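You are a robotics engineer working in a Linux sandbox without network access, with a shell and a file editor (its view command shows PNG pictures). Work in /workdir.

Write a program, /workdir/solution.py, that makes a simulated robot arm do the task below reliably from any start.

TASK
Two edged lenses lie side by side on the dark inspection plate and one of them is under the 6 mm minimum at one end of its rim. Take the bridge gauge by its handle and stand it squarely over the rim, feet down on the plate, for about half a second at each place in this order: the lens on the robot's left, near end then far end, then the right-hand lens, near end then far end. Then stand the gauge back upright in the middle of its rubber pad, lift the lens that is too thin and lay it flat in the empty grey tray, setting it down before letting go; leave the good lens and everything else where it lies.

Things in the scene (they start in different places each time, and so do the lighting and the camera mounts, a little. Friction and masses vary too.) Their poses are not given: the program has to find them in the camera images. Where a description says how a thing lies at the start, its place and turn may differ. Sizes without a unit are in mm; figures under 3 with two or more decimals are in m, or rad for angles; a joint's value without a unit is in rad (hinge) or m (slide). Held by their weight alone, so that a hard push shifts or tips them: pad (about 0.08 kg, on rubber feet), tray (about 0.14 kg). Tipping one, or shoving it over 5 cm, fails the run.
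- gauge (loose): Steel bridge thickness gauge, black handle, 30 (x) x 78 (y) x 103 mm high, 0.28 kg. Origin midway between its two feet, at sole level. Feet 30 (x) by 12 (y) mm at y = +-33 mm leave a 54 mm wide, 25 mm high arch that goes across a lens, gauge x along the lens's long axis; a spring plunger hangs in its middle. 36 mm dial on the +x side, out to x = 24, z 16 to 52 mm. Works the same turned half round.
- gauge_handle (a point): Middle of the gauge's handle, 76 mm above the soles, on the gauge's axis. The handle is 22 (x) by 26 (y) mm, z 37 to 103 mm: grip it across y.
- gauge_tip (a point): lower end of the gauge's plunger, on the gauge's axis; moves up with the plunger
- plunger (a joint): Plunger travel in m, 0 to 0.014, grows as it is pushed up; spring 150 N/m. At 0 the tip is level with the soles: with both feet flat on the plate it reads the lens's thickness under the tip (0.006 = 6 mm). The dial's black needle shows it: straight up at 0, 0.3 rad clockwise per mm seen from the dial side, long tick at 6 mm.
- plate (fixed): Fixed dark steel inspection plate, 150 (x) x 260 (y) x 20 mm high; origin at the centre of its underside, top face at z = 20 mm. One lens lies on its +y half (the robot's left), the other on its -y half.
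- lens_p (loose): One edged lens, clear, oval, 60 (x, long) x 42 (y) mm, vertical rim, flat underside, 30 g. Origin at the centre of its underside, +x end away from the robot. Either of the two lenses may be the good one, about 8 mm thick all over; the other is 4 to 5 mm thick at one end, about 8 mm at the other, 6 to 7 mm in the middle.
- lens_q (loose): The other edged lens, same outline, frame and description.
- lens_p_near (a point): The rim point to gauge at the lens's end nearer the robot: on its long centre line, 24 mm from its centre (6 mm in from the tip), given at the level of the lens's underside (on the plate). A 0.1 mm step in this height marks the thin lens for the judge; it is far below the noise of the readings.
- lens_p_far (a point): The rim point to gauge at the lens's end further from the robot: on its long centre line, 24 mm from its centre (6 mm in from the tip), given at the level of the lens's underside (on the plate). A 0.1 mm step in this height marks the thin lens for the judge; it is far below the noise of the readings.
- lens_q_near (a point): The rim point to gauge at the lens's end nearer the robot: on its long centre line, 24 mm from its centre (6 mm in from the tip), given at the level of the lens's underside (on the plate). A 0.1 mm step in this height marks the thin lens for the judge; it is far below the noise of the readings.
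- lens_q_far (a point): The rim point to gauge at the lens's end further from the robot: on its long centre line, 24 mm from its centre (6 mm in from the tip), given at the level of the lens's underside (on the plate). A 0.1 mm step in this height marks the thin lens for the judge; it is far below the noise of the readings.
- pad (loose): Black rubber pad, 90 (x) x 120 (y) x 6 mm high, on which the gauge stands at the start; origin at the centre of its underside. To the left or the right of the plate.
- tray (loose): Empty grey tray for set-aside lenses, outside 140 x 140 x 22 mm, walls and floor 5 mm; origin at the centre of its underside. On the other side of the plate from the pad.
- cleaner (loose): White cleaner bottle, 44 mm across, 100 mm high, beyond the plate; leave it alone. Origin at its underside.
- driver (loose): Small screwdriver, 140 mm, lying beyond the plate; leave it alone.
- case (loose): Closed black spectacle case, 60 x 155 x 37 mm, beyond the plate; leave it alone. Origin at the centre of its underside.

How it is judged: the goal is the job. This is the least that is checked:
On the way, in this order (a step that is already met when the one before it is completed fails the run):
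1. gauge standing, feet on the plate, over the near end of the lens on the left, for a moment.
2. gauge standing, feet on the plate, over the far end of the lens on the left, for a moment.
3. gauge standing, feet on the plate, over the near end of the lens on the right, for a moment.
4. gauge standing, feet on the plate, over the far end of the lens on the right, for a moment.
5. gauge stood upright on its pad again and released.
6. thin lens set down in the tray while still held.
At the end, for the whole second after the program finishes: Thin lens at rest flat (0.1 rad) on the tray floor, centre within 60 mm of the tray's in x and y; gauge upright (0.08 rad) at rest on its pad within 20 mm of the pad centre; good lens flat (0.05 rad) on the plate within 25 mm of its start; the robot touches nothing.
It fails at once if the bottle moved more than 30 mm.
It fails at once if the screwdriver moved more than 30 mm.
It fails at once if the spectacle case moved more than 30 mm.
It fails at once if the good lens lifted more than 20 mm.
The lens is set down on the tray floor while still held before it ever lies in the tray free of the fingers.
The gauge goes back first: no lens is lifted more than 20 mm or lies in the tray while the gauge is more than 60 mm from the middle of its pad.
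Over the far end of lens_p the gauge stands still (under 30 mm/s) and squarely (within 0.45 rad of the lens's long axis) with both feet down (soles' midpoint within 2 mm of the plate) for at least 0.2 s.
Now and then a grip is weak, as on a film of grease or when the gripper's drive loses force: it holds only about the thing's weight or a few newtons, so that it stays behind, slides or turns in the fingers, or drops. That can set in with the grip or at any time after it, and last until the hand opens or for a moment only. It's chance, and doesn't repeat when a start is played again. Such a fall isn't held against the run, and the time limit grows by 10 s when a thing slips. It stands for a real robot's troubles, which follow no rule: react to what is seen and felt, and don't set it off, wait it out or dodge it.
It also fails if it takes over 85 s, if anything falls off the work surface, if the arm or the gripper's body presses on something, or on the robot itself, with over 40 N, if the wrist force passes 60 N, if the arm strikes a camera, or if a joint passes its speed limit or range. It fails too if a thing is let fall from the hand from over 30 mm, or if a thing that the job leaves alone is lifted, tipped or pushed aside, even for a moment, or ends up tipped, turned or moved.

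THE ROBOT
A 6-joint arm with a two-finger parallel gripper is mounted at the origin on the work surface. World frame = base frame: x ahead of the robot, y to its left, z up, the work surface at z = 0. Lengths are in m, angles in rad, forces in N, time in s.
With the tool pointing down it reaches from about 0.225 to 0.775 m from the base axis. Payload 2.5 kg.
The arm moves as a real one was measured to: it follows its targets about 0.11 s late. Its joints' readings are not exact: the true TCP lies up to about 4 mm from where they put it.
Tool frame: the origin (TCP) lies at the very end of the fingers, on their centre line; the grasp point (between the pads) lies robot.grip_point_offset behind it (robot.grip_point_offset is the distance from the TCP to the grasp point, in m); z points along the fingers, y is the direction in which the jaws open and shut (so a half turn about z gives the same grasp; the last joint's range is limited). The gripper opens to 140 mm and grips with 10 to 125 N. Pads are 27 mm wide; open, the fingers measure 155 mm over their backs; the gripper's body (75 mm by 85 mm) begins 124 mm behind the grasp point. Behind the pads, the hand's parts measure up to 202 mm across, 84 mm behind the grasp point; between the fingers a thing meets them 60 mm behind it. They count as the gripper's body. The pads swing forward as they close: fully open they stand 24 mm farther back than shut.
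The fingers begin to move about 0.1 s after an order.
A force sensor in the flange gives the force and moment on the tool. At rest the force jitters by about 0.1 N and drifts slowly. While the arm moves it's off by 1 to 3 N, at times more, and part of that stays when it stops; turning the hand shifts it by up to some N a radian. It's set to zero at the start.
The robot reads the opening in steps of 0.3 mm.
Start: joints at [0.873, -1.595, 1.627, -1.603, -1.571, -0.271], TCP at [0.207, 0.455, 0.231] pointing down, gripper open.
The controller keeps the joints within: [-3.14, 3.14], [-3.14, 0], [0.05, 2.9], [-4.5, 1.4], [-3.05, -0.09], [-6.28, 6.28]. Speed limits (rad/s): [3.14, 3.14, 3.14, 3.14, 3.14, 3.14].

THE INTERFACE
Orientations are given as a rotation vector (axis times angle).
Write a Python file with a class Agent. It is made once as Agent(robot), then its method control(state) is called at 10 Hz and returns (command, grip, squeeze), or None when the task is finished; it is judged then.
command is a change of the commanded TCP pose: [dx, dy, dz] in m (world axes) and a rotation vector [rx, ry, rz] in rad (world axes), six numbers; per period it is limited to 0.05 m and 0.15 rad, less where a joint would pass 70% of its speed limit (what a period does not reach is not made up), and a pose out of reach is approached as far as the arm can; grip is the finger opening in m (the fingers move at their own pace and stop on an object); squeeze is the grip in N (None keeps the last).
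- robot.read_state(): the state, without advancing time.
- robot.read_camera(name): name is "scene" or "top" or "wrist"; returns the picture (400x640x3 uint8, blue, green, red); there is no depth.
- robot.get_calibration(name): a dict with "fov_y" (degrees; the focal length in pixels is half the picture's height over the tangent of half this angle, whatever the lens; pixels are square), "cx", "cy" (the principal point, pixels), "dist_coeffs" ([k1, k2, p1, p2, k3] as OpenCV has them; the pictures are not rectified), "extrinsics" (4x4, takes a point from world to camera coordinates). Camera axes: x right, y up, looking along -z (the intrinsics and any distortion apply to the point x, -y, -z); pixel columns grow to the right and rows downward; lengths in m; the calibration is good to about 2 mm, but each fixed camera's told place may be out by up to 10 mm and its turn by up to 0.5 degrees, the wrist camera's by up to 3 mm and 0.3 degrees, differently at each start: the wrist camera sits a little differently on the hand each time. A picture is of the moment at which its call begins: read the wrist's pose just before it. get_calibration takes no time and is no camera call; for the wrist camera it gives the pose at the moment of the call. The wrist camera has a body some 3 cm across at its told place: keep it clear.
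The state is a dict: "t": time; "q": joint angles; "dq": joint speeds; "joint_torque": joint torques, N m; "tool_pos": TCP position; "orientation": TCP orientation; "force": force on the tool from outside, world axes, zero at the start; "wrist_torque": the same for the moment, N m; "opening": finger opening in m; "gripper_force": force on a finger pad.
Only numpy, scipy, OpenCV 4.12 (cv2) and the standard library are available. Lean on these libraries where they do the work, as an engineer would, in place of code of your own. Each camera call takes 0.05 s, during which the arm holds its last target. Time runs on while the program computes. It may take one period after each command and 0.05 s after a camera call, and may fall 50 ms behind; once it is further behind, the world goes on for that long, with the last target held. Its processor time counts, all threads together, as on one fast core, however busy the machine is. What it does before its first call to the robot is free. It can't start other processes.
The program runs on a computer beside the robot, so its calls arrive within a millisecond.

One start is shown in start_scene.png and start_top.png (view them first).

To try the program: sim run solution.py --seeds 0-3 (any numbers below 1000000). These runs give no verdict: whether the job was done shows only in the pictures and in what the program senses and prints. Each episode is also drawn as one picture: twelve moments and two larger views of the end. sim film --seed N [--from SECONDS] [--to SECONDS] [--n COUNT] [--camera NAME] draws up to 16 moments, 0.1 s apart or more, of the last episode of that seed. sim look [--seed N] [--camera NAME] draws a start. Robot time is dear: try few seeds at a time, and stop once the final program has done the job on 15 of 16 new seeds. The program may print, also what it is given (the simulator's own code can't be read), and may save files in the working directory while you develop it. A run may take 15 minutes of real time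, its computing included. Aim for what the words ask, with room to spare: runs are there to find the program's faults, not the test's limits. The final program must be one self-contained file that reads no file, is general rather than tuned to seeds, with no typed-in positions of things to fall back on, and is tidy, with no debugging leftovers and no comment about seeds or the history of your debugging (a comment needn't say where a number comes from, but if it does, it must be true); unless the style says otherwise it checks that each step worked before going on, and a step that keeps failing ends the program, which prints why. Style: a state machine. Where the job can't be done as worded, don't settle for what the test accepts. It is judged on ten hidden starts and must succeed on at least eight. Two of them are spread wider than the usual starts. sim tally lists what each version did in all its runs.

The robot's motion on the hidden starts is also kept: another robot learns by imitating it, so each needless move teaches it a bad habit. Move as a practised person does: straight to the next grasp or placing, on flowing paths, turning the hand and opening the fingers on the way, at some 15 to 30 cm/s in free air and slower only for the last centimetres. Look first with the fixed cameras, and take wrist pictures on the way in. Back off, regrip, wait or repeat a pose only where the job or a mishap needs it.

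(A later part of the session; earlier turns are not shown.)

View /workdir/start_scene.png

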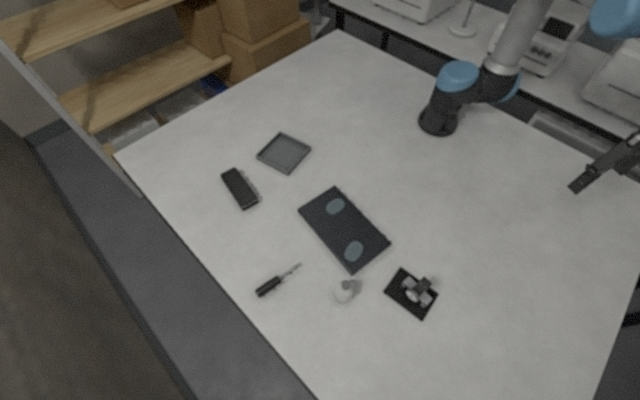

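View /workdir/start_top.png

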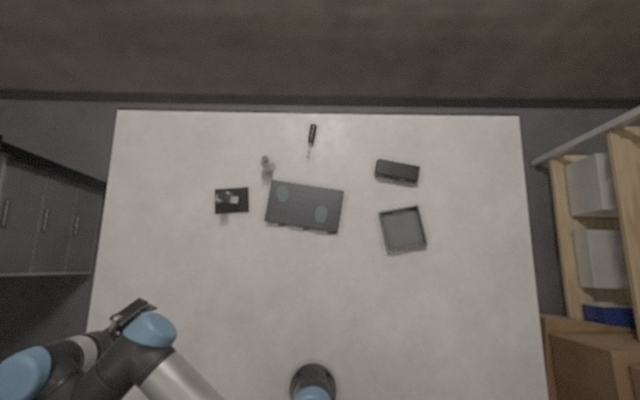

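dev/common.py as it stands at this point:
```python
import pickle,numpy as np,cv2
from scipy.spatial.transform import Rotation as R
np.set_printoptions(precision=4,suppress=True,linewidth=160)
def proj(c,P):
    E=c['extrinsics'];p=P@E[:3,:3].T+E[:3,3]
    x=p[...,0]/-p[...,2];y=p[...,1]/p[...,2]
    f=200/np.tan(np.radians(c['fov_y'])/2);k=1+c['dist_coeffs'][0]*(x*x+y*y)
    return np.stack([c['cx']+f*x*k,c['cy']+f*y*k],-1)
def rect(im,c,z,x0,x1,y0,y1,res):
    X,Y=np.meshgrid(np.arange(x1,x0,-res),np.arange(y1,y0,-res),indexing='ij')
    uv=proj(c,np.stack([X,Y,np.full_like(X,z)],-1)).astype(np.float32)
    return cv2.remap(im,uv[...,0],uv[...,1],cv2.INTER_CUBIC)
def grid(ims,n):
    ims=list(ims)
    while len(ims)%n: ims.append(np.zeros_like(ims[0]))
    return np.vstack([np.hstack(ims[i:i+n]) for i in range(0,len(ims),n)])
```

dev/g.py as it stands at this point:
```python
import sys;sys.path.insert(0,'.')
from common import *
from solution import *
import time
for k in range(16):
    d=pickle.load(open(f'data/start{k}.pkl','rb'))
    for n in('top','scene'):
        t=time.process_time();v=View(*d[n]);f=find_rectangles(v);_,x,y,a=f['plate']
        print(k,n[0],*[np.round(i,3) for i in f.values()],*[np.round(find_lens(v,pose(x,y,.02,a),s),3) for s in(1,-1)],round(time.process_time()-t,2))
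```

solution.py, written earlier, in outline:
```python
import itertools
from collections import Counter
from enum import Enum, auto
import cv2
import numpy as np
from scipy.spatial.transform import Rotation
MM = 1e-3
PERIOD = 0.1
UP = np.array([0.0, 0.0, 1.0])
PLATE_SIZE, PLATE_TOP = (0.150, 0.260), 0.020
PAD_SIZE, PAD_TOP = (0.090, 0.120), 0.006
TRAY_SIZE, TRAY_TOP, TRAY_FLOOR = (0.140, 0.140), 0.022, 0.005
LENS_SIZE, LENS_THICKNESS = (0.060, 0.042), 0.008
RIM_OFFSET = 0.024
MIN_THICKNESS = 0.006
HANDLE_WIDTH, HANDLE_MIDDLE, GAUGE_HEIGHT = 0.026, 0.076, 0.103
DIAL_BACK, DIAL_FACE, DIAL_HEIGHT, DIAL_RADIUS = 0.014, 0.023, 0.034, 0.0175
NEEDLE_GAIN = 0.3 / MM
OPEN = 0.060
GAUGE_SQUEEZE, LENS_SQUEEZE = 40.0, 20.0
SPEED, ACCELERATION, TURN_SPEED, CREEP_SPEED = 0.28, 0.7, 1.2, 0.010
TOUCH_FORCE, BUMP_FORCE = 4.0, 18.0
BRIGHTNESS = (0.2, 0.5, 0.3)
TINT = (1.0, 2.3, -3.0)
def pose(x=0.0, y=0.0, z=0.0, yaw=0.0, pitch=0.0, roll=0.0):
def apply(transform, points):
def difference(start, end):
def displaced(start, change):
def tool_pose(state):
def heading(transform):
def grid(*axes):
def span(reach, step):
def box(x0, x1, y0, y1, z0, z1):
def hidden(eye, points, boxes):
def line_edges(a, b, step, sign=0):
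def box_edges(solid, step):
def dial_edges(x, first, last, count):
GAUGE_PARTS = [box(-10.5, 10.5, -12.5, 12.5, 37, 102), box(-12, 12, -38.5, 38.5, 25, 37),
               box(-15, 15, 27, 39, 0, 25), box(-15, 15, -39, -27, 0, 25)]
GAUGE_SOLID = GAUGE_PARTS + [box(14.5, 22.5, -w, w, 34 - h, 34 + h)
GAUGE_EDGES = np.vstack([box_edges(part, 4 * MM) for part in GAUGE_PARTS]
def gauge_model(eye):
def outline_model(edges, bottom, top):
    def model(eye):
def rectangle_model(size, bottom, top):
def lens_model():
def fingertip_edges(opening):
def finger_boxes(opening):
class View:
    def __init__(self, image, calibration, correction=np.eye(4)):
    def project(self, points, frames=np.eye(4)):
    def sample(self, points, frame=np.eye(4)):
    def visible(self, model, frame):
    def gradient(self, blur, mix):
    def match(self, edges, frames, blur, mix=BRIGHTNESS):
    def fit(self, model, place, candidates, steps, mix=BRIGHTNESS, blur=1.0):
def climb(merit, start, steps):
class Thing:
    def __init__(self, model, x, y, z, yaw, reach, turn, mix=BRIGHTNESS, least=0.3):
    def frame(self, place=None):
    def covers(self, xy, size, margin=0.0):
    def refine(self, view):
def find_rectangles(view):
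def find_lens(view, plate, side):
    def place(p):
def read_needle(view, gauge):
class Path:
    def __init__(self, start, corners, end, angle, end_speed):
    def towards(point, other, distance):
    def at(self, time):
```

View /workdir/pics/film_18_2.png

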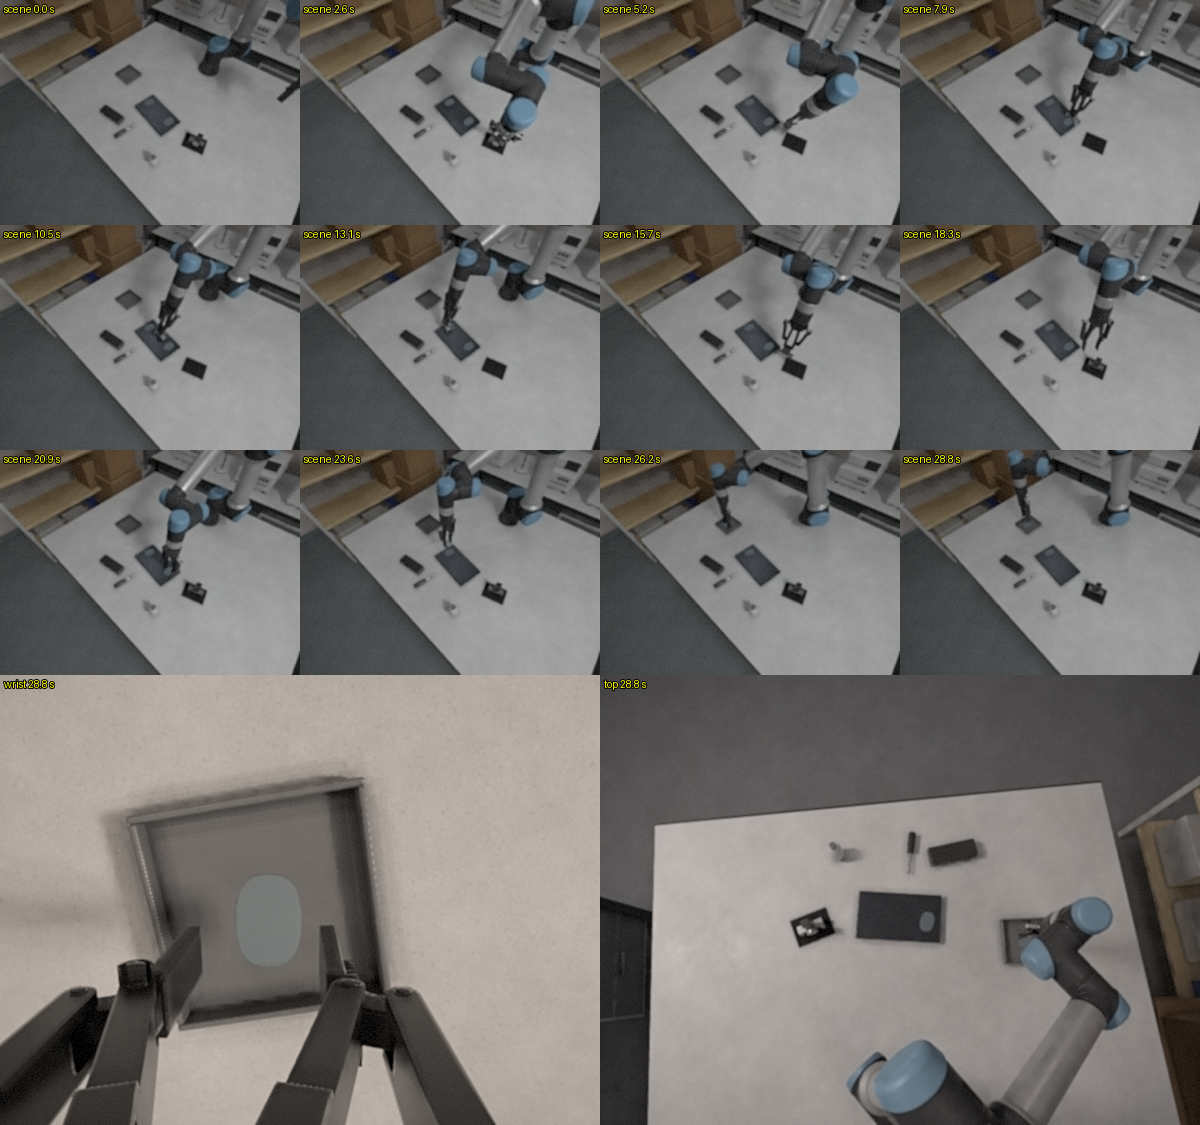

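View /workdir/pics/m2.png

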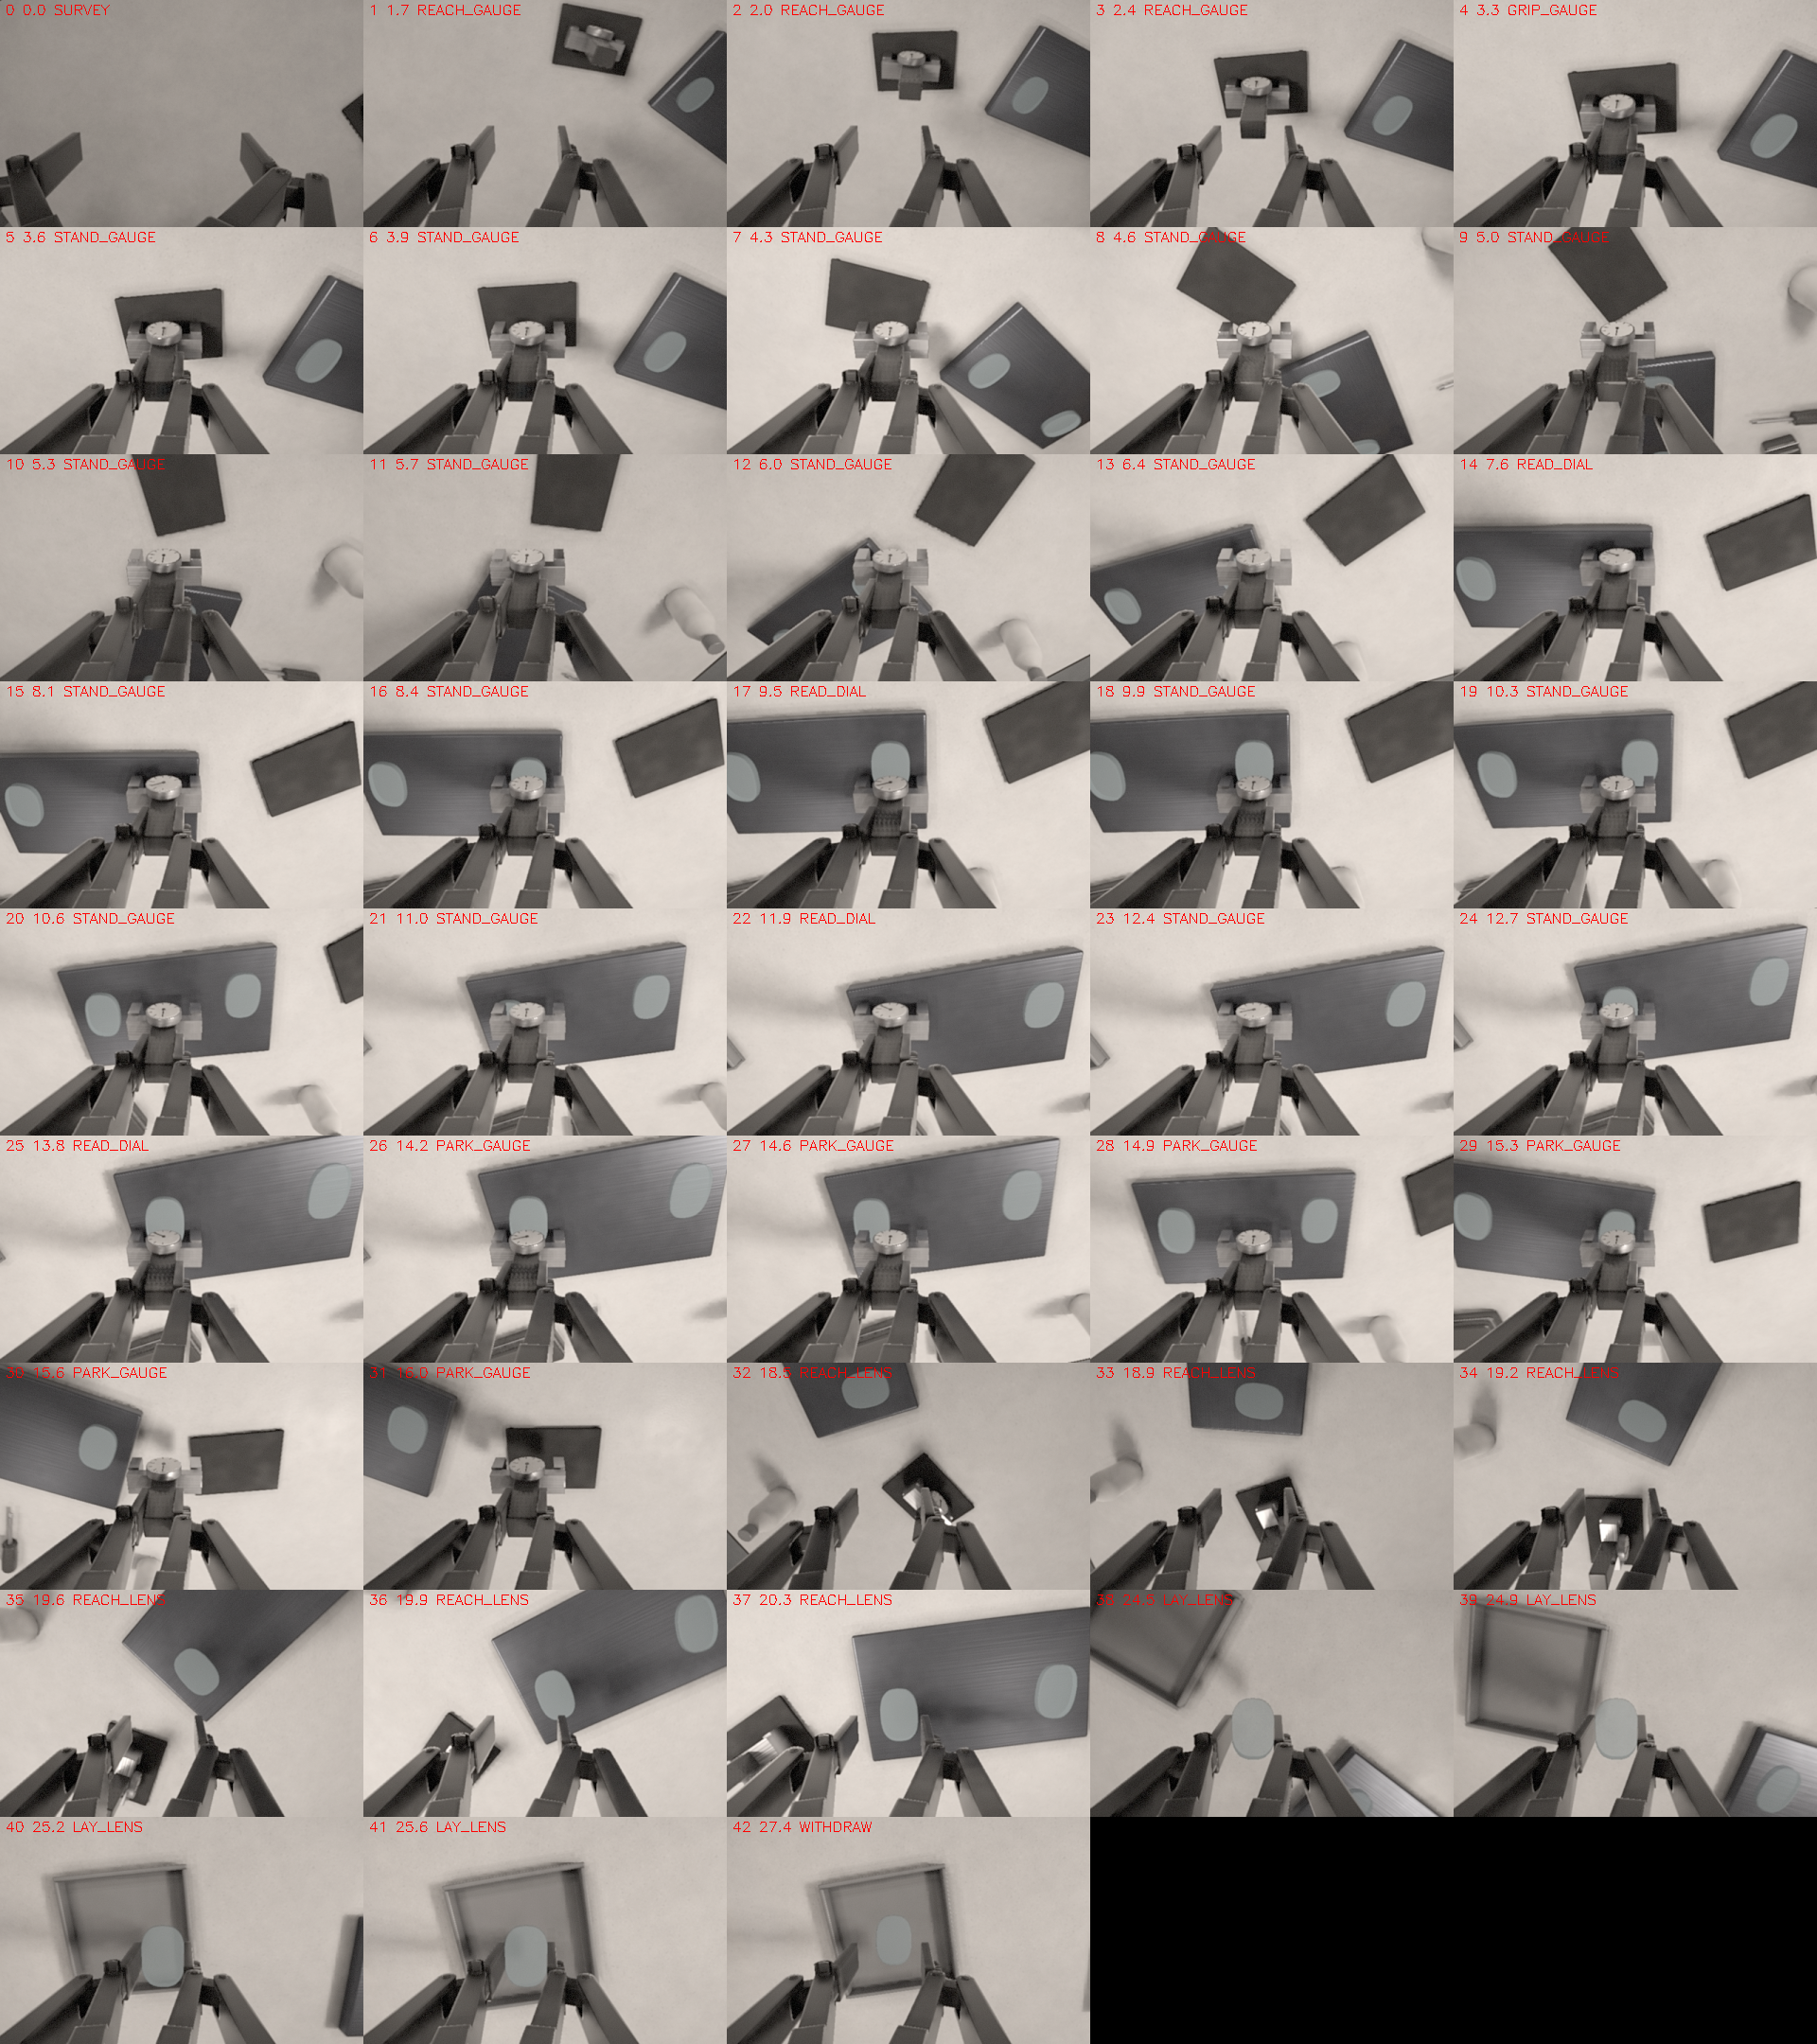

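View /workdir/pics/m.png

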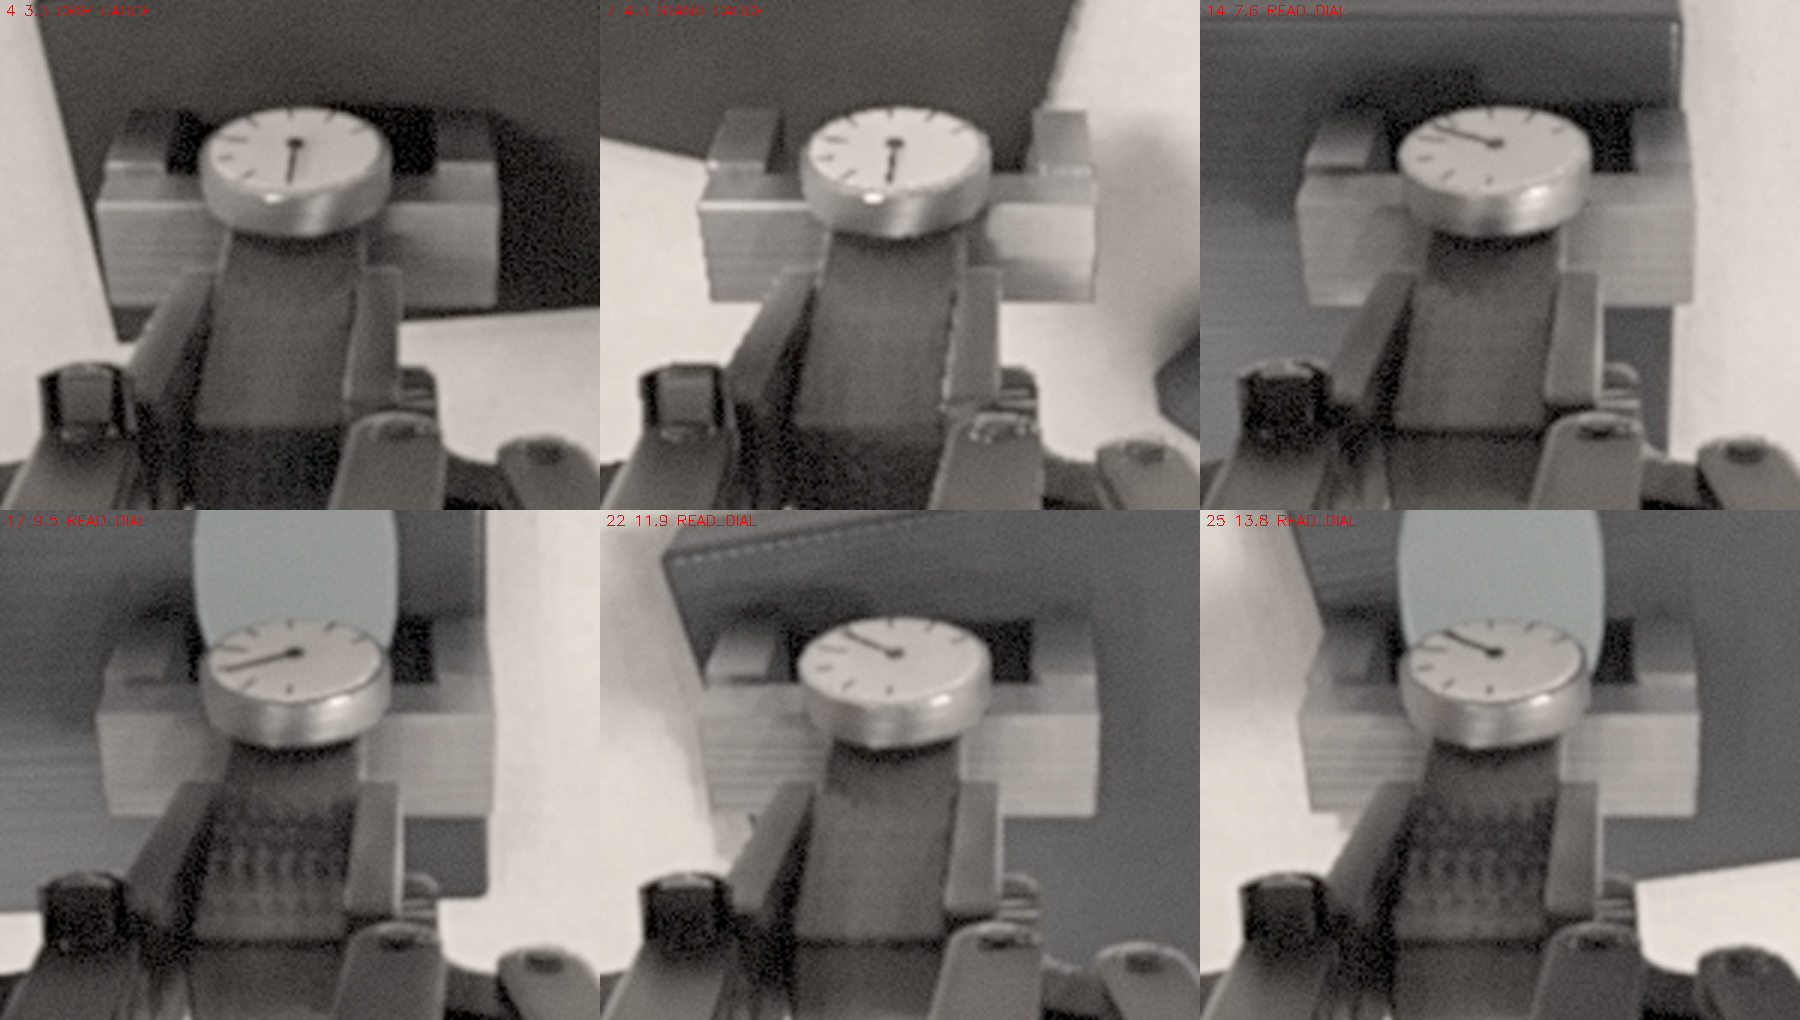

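```bash
cd /workdir; cat > dev/g.py <<'E'
import sys;sys.path.insert(0,'.')
from common import *
from solution import *
L,V=pickle.load(open('data/run0.pkl','rb'))
def mk(v):
    tool=tool_pose(v['st']);w=View(v['im'],v['c'],tool@v['mount']@np.linalg.inv(tool));w.tool=tool;w.blockers.append((tool,finger_boxes(v['st']['opening'])));return w
for i in(1,2,3,4): print(V[i]['things']['gauge'],V[i]['things']['pad'])
w=mk(V[4]);yaw=heading(w.tool)-np.pi;g=V[3]['things']['gauge'][0]
pl=lambda p:pose(p[...,0],p[...,1],.006,yaw)
xy,m,sh=w.fit(gauge_model,pl,g[:2]+grid(span(4e-3,1e-3),span(4e-3,1e-3)),[5e-4]*2);print(xy,yaw,m,sh)
held=np.linalg.inv(w.tool)@pl(xy);print(held)
for i in range(4,32):
    w=mk(V[i]);G=pose(z=HANDLE_MIDDLE)
    place=lambda p:w.tool@held@G@pose(p[...,0],p[...,3],p[...,1],0.,p[...,2])@np.linalg.inv(G)
    p,m,_=w.fit(gauge_model,place,grid(span(4*MM,2*MM),span(6*MM,3*MM),span(.1,.05),[0.]),[.5*MM,MM,.015,.4*MM])
    e,_=w.visible(gauge_model,place(p));a=np.array(w.project(e[:,:3],place(p)));b=np.array(w.project(e[:,:3],w.tool@held))
    pl2=lambda p:w.tool@held@pose(0,p[...,0],p[...,1])
    p2,m2,_=w.fit(gauge_model,pl2,grid([0.],span(6*MM,2*MM)),[.4*MM,MM])
    print(i,p,round(m,2),np.hypot(*(a-b)).mean().round(2),'|',p2,round(m2,2),w.match(e,(w.tool@held)[None],1.0),np.array(read_needle(w,w.tool@held)),np.array(read_needle(w,place(p))))
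E
python3 dev/g.py
```

```text
(array([0.563 , 0.2524, 0.2618]), 0.006, False) (array([0.563 , 0.2524, 0.2618]), 0.006, False)
(array([0.5553, 0.2582, 0.1905]), 0.006, True) (array([0.5568, 0.2519, 0.2805]), 0.006, True)
(array([0.5557, 0.2579, 0.186 ]), 0.006, True) (array([0.557 , 0.2517, 0.2826]), 0.006, True)
(array([0.5557, 0.258 , 0.1883]), 0.006, True) (array([0.557 , 0.2516, 0.2846]), 0.006, True)
[0.5553 0.258 ] -6.094871038701809 0.4638323187828064 0.6563876651982379
[[ 0.9554  0.0001 -0.2952  0.0212]
 [-0.     -1.     -0.0002  0.    ]
 [-0.2952  0.0002 -0.9554  0.0512]
 [ 0.      0.      0.      1.    ]]
4 [-0.001  -0.0026 -0.0006 -0.0001] 0.47 0.97 | [ 0.0002 -0.001 ] 0.47 [0.4622] [-0.0001  0.5125] [0.0001 0.5127]
5 [ 0.0004 -0.0016  0.025   0.0003] 0.48 0.79 | [0.0001 0.    ] 0.47 [0.4676] [-0.0001  0.5091] [-0.0001  0.5144]
6 [ 0.0004 -0.0004  0.015   0.0002] 0.5 0.35 | [ 0.0002 -0.0003] 0.5 [0.502] [-0.0001  0.5278] [0.0001 0.5183]
7 [-0.0028 -0.005  -0.0125  0.0006] 0.47 1.12 | [-0.0002 -0.0009] 0.46 [0.4448] [-0.0001  0.4991] [-0.0001  0.5018]
8 [ 0.0003 -0.0023  0.0312  0.0002] 0.52 0.9 | [ 0.     -0.0009] 0.49 [0.4877] [-0.0001  0.5069] [-0.0001  0.5135]
9 [ 0.0014 -0.0005  0.0294  0.    ] 0.53 0.82 | [-0.0001 -0.0009] 0.51 [0.4647] [-0.0001  0.5537] [-0.0001  0.5635]
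10 [ 0.0008 -0.0013  0.0256  0.0001] 0.46 0.84 | [ 0.    -0.001] 0.45 [0.4182] [0.     0.5456] [-0.0001  0.5643]
11 [ 0.0006 -0.0014  0.0256  0.0001] 0.42 0.77 | [ 0.0001 -0.001 ] 0.41 [0.3866] [0.     0.5148] [0.     0.5187]
12 [ 0.     -0.0025  0.0275  0.0002] 0.5 0.9 | [ 0.     -0.0006] 0.48 [0.4752] [0.0001 0.4774] [-0.0003  0.4878]
13 [-0.0009 -0.0027  0.01    0.0001] 0.52 0.72 | [ 0.     -0.0005] 0.51 [0.5059] [-0.0003  0.4125] [-0.0002  0.4175]
14 [-0.0004 -0.0021  0.0125  0.0002] 0.5 0.62 | [-0.0001 -0.0005] 0.48 [0.4831] [0.0071 0.3766] [0.0071 0.376 ]
15 [-0.0003 -0.0021  0.0163  0.0003] 0.51 0.66 | [ 0.0001 -0.0005] 0.49 [0.4985] [0.0036 0.3375] [0.0035 0.3395]
16 [-0.0004 -0.0019  0.0106 -0.0001] 0.4 0.65 | [-0.0002 -0.0008] 0.39 [0.3867] [-0.0003  0.5403] [-0.0001  0.5519]
17 [-0.0015 -0.0035 -0.0025  0.0003] 0.4 1.01 | [ 0.0001 -0.001 ] 0.39 [0.3667] [0.0035 0.3882] [0.0034 0.3893]
18 [-0.0012 -0.003  -0.0006  0.0002] 0.4 0.91 | [ 0.0001 -0.001 ] 0.4 [0.3739] [0.     0.4636] [0.     0.4722]
19 [ 0.0007 -0.0003  0.0125 -0.0003] 0.47 0.69 | [-0.0003 -0.0008] 0.47 [0.453] [-0.0003  0.558 ] [-0.0001  0.569 ]
20 [ 0.0005 -0.001   0.02    0.    ] 0.49 0.59 | [-0.0001 -0.0008] 0.48 [0.4822] [-0.0003  0.5353] [-0.0002  0.5278]
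21 [-0.0002 -0.002   0.0144  0.0001] 0.48 0.73 | [-0.0001 -0.001 ] 0.48 [0.4615] [-0.0003  0.4597] [-0.0002  0.4743]
22 [ 0.0016  0.0004  0.0312 -0.0002] 0.47 0.66 | [-0.0002 -0.0003] 0.46 [0.4659] [0.0074 0.3511] [0.0073 0.3429]
23 [ 0.0001 -0.0014  0.0163 -0.0001] 0.49 0.62 | [-0.0001 -0.0008] 0.48 [0.4796] [0.0043 0.2903] [0.0041 0.293 ]
24 [-0.0014 -0.0027  0.0125  0.0002] 0.41 0.88 | [-0.0003  0.    ] 0.39 [0.388] [-0.0003  0.5205] [-0.0002  0.5108]
25 [-0.0025 -0.003  -0.0369 -0.0002] 0.41 1.29 | [-0.0003 -0.001 ] 0.41 [0.3728] [0.0076 0.4304] [0.0073 0.4322]
26 [-0.0001 -0.0018  0.0081 -0.0001] 0.42 0.98 | [-0.0002 -0.001 ] 0.41 [0.3834] [0.0037 0.3307] [0.0037 0.3356]
27 [ 0.0011 -0.0008  0.035   0.    ] 0.45 0.72 | [-0.0001 -0.0008] 0.44 [0.4322] [-0.0003  0.51  ] [-0.0002  0.5234]
28 [ 0.0006 -0.0008  0.0181 -0.0001] 0.48 0.59 | [-0.0002 -0.0006] 0.47 [0.4642] [-0.0003  0.5277] [-0.0002  0.542 ]
29 [-0.0004 -0.0019  0.0163  0.0003] 0.39 0.58 | [ 0.     -0.0008] 0.37 [0.3727] [0.     0.4962] [-0.0001  0.5107]
30 [-0.0007 -0.0027  0.0219 -0.0001] 0.5 0.96 | [-0.0004  0.0003] 0.48 [0.4654] [-0.0001  0.4433] [-0.0001  0.4493]
31 [ 0.0006 -0.0006  0.0206 -0.0003] 0.55 0.73 | [-0.0003 -0.0004] 0.54 [0.5248] [0.0002 0.4271] [0.0001 0.4391]
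```

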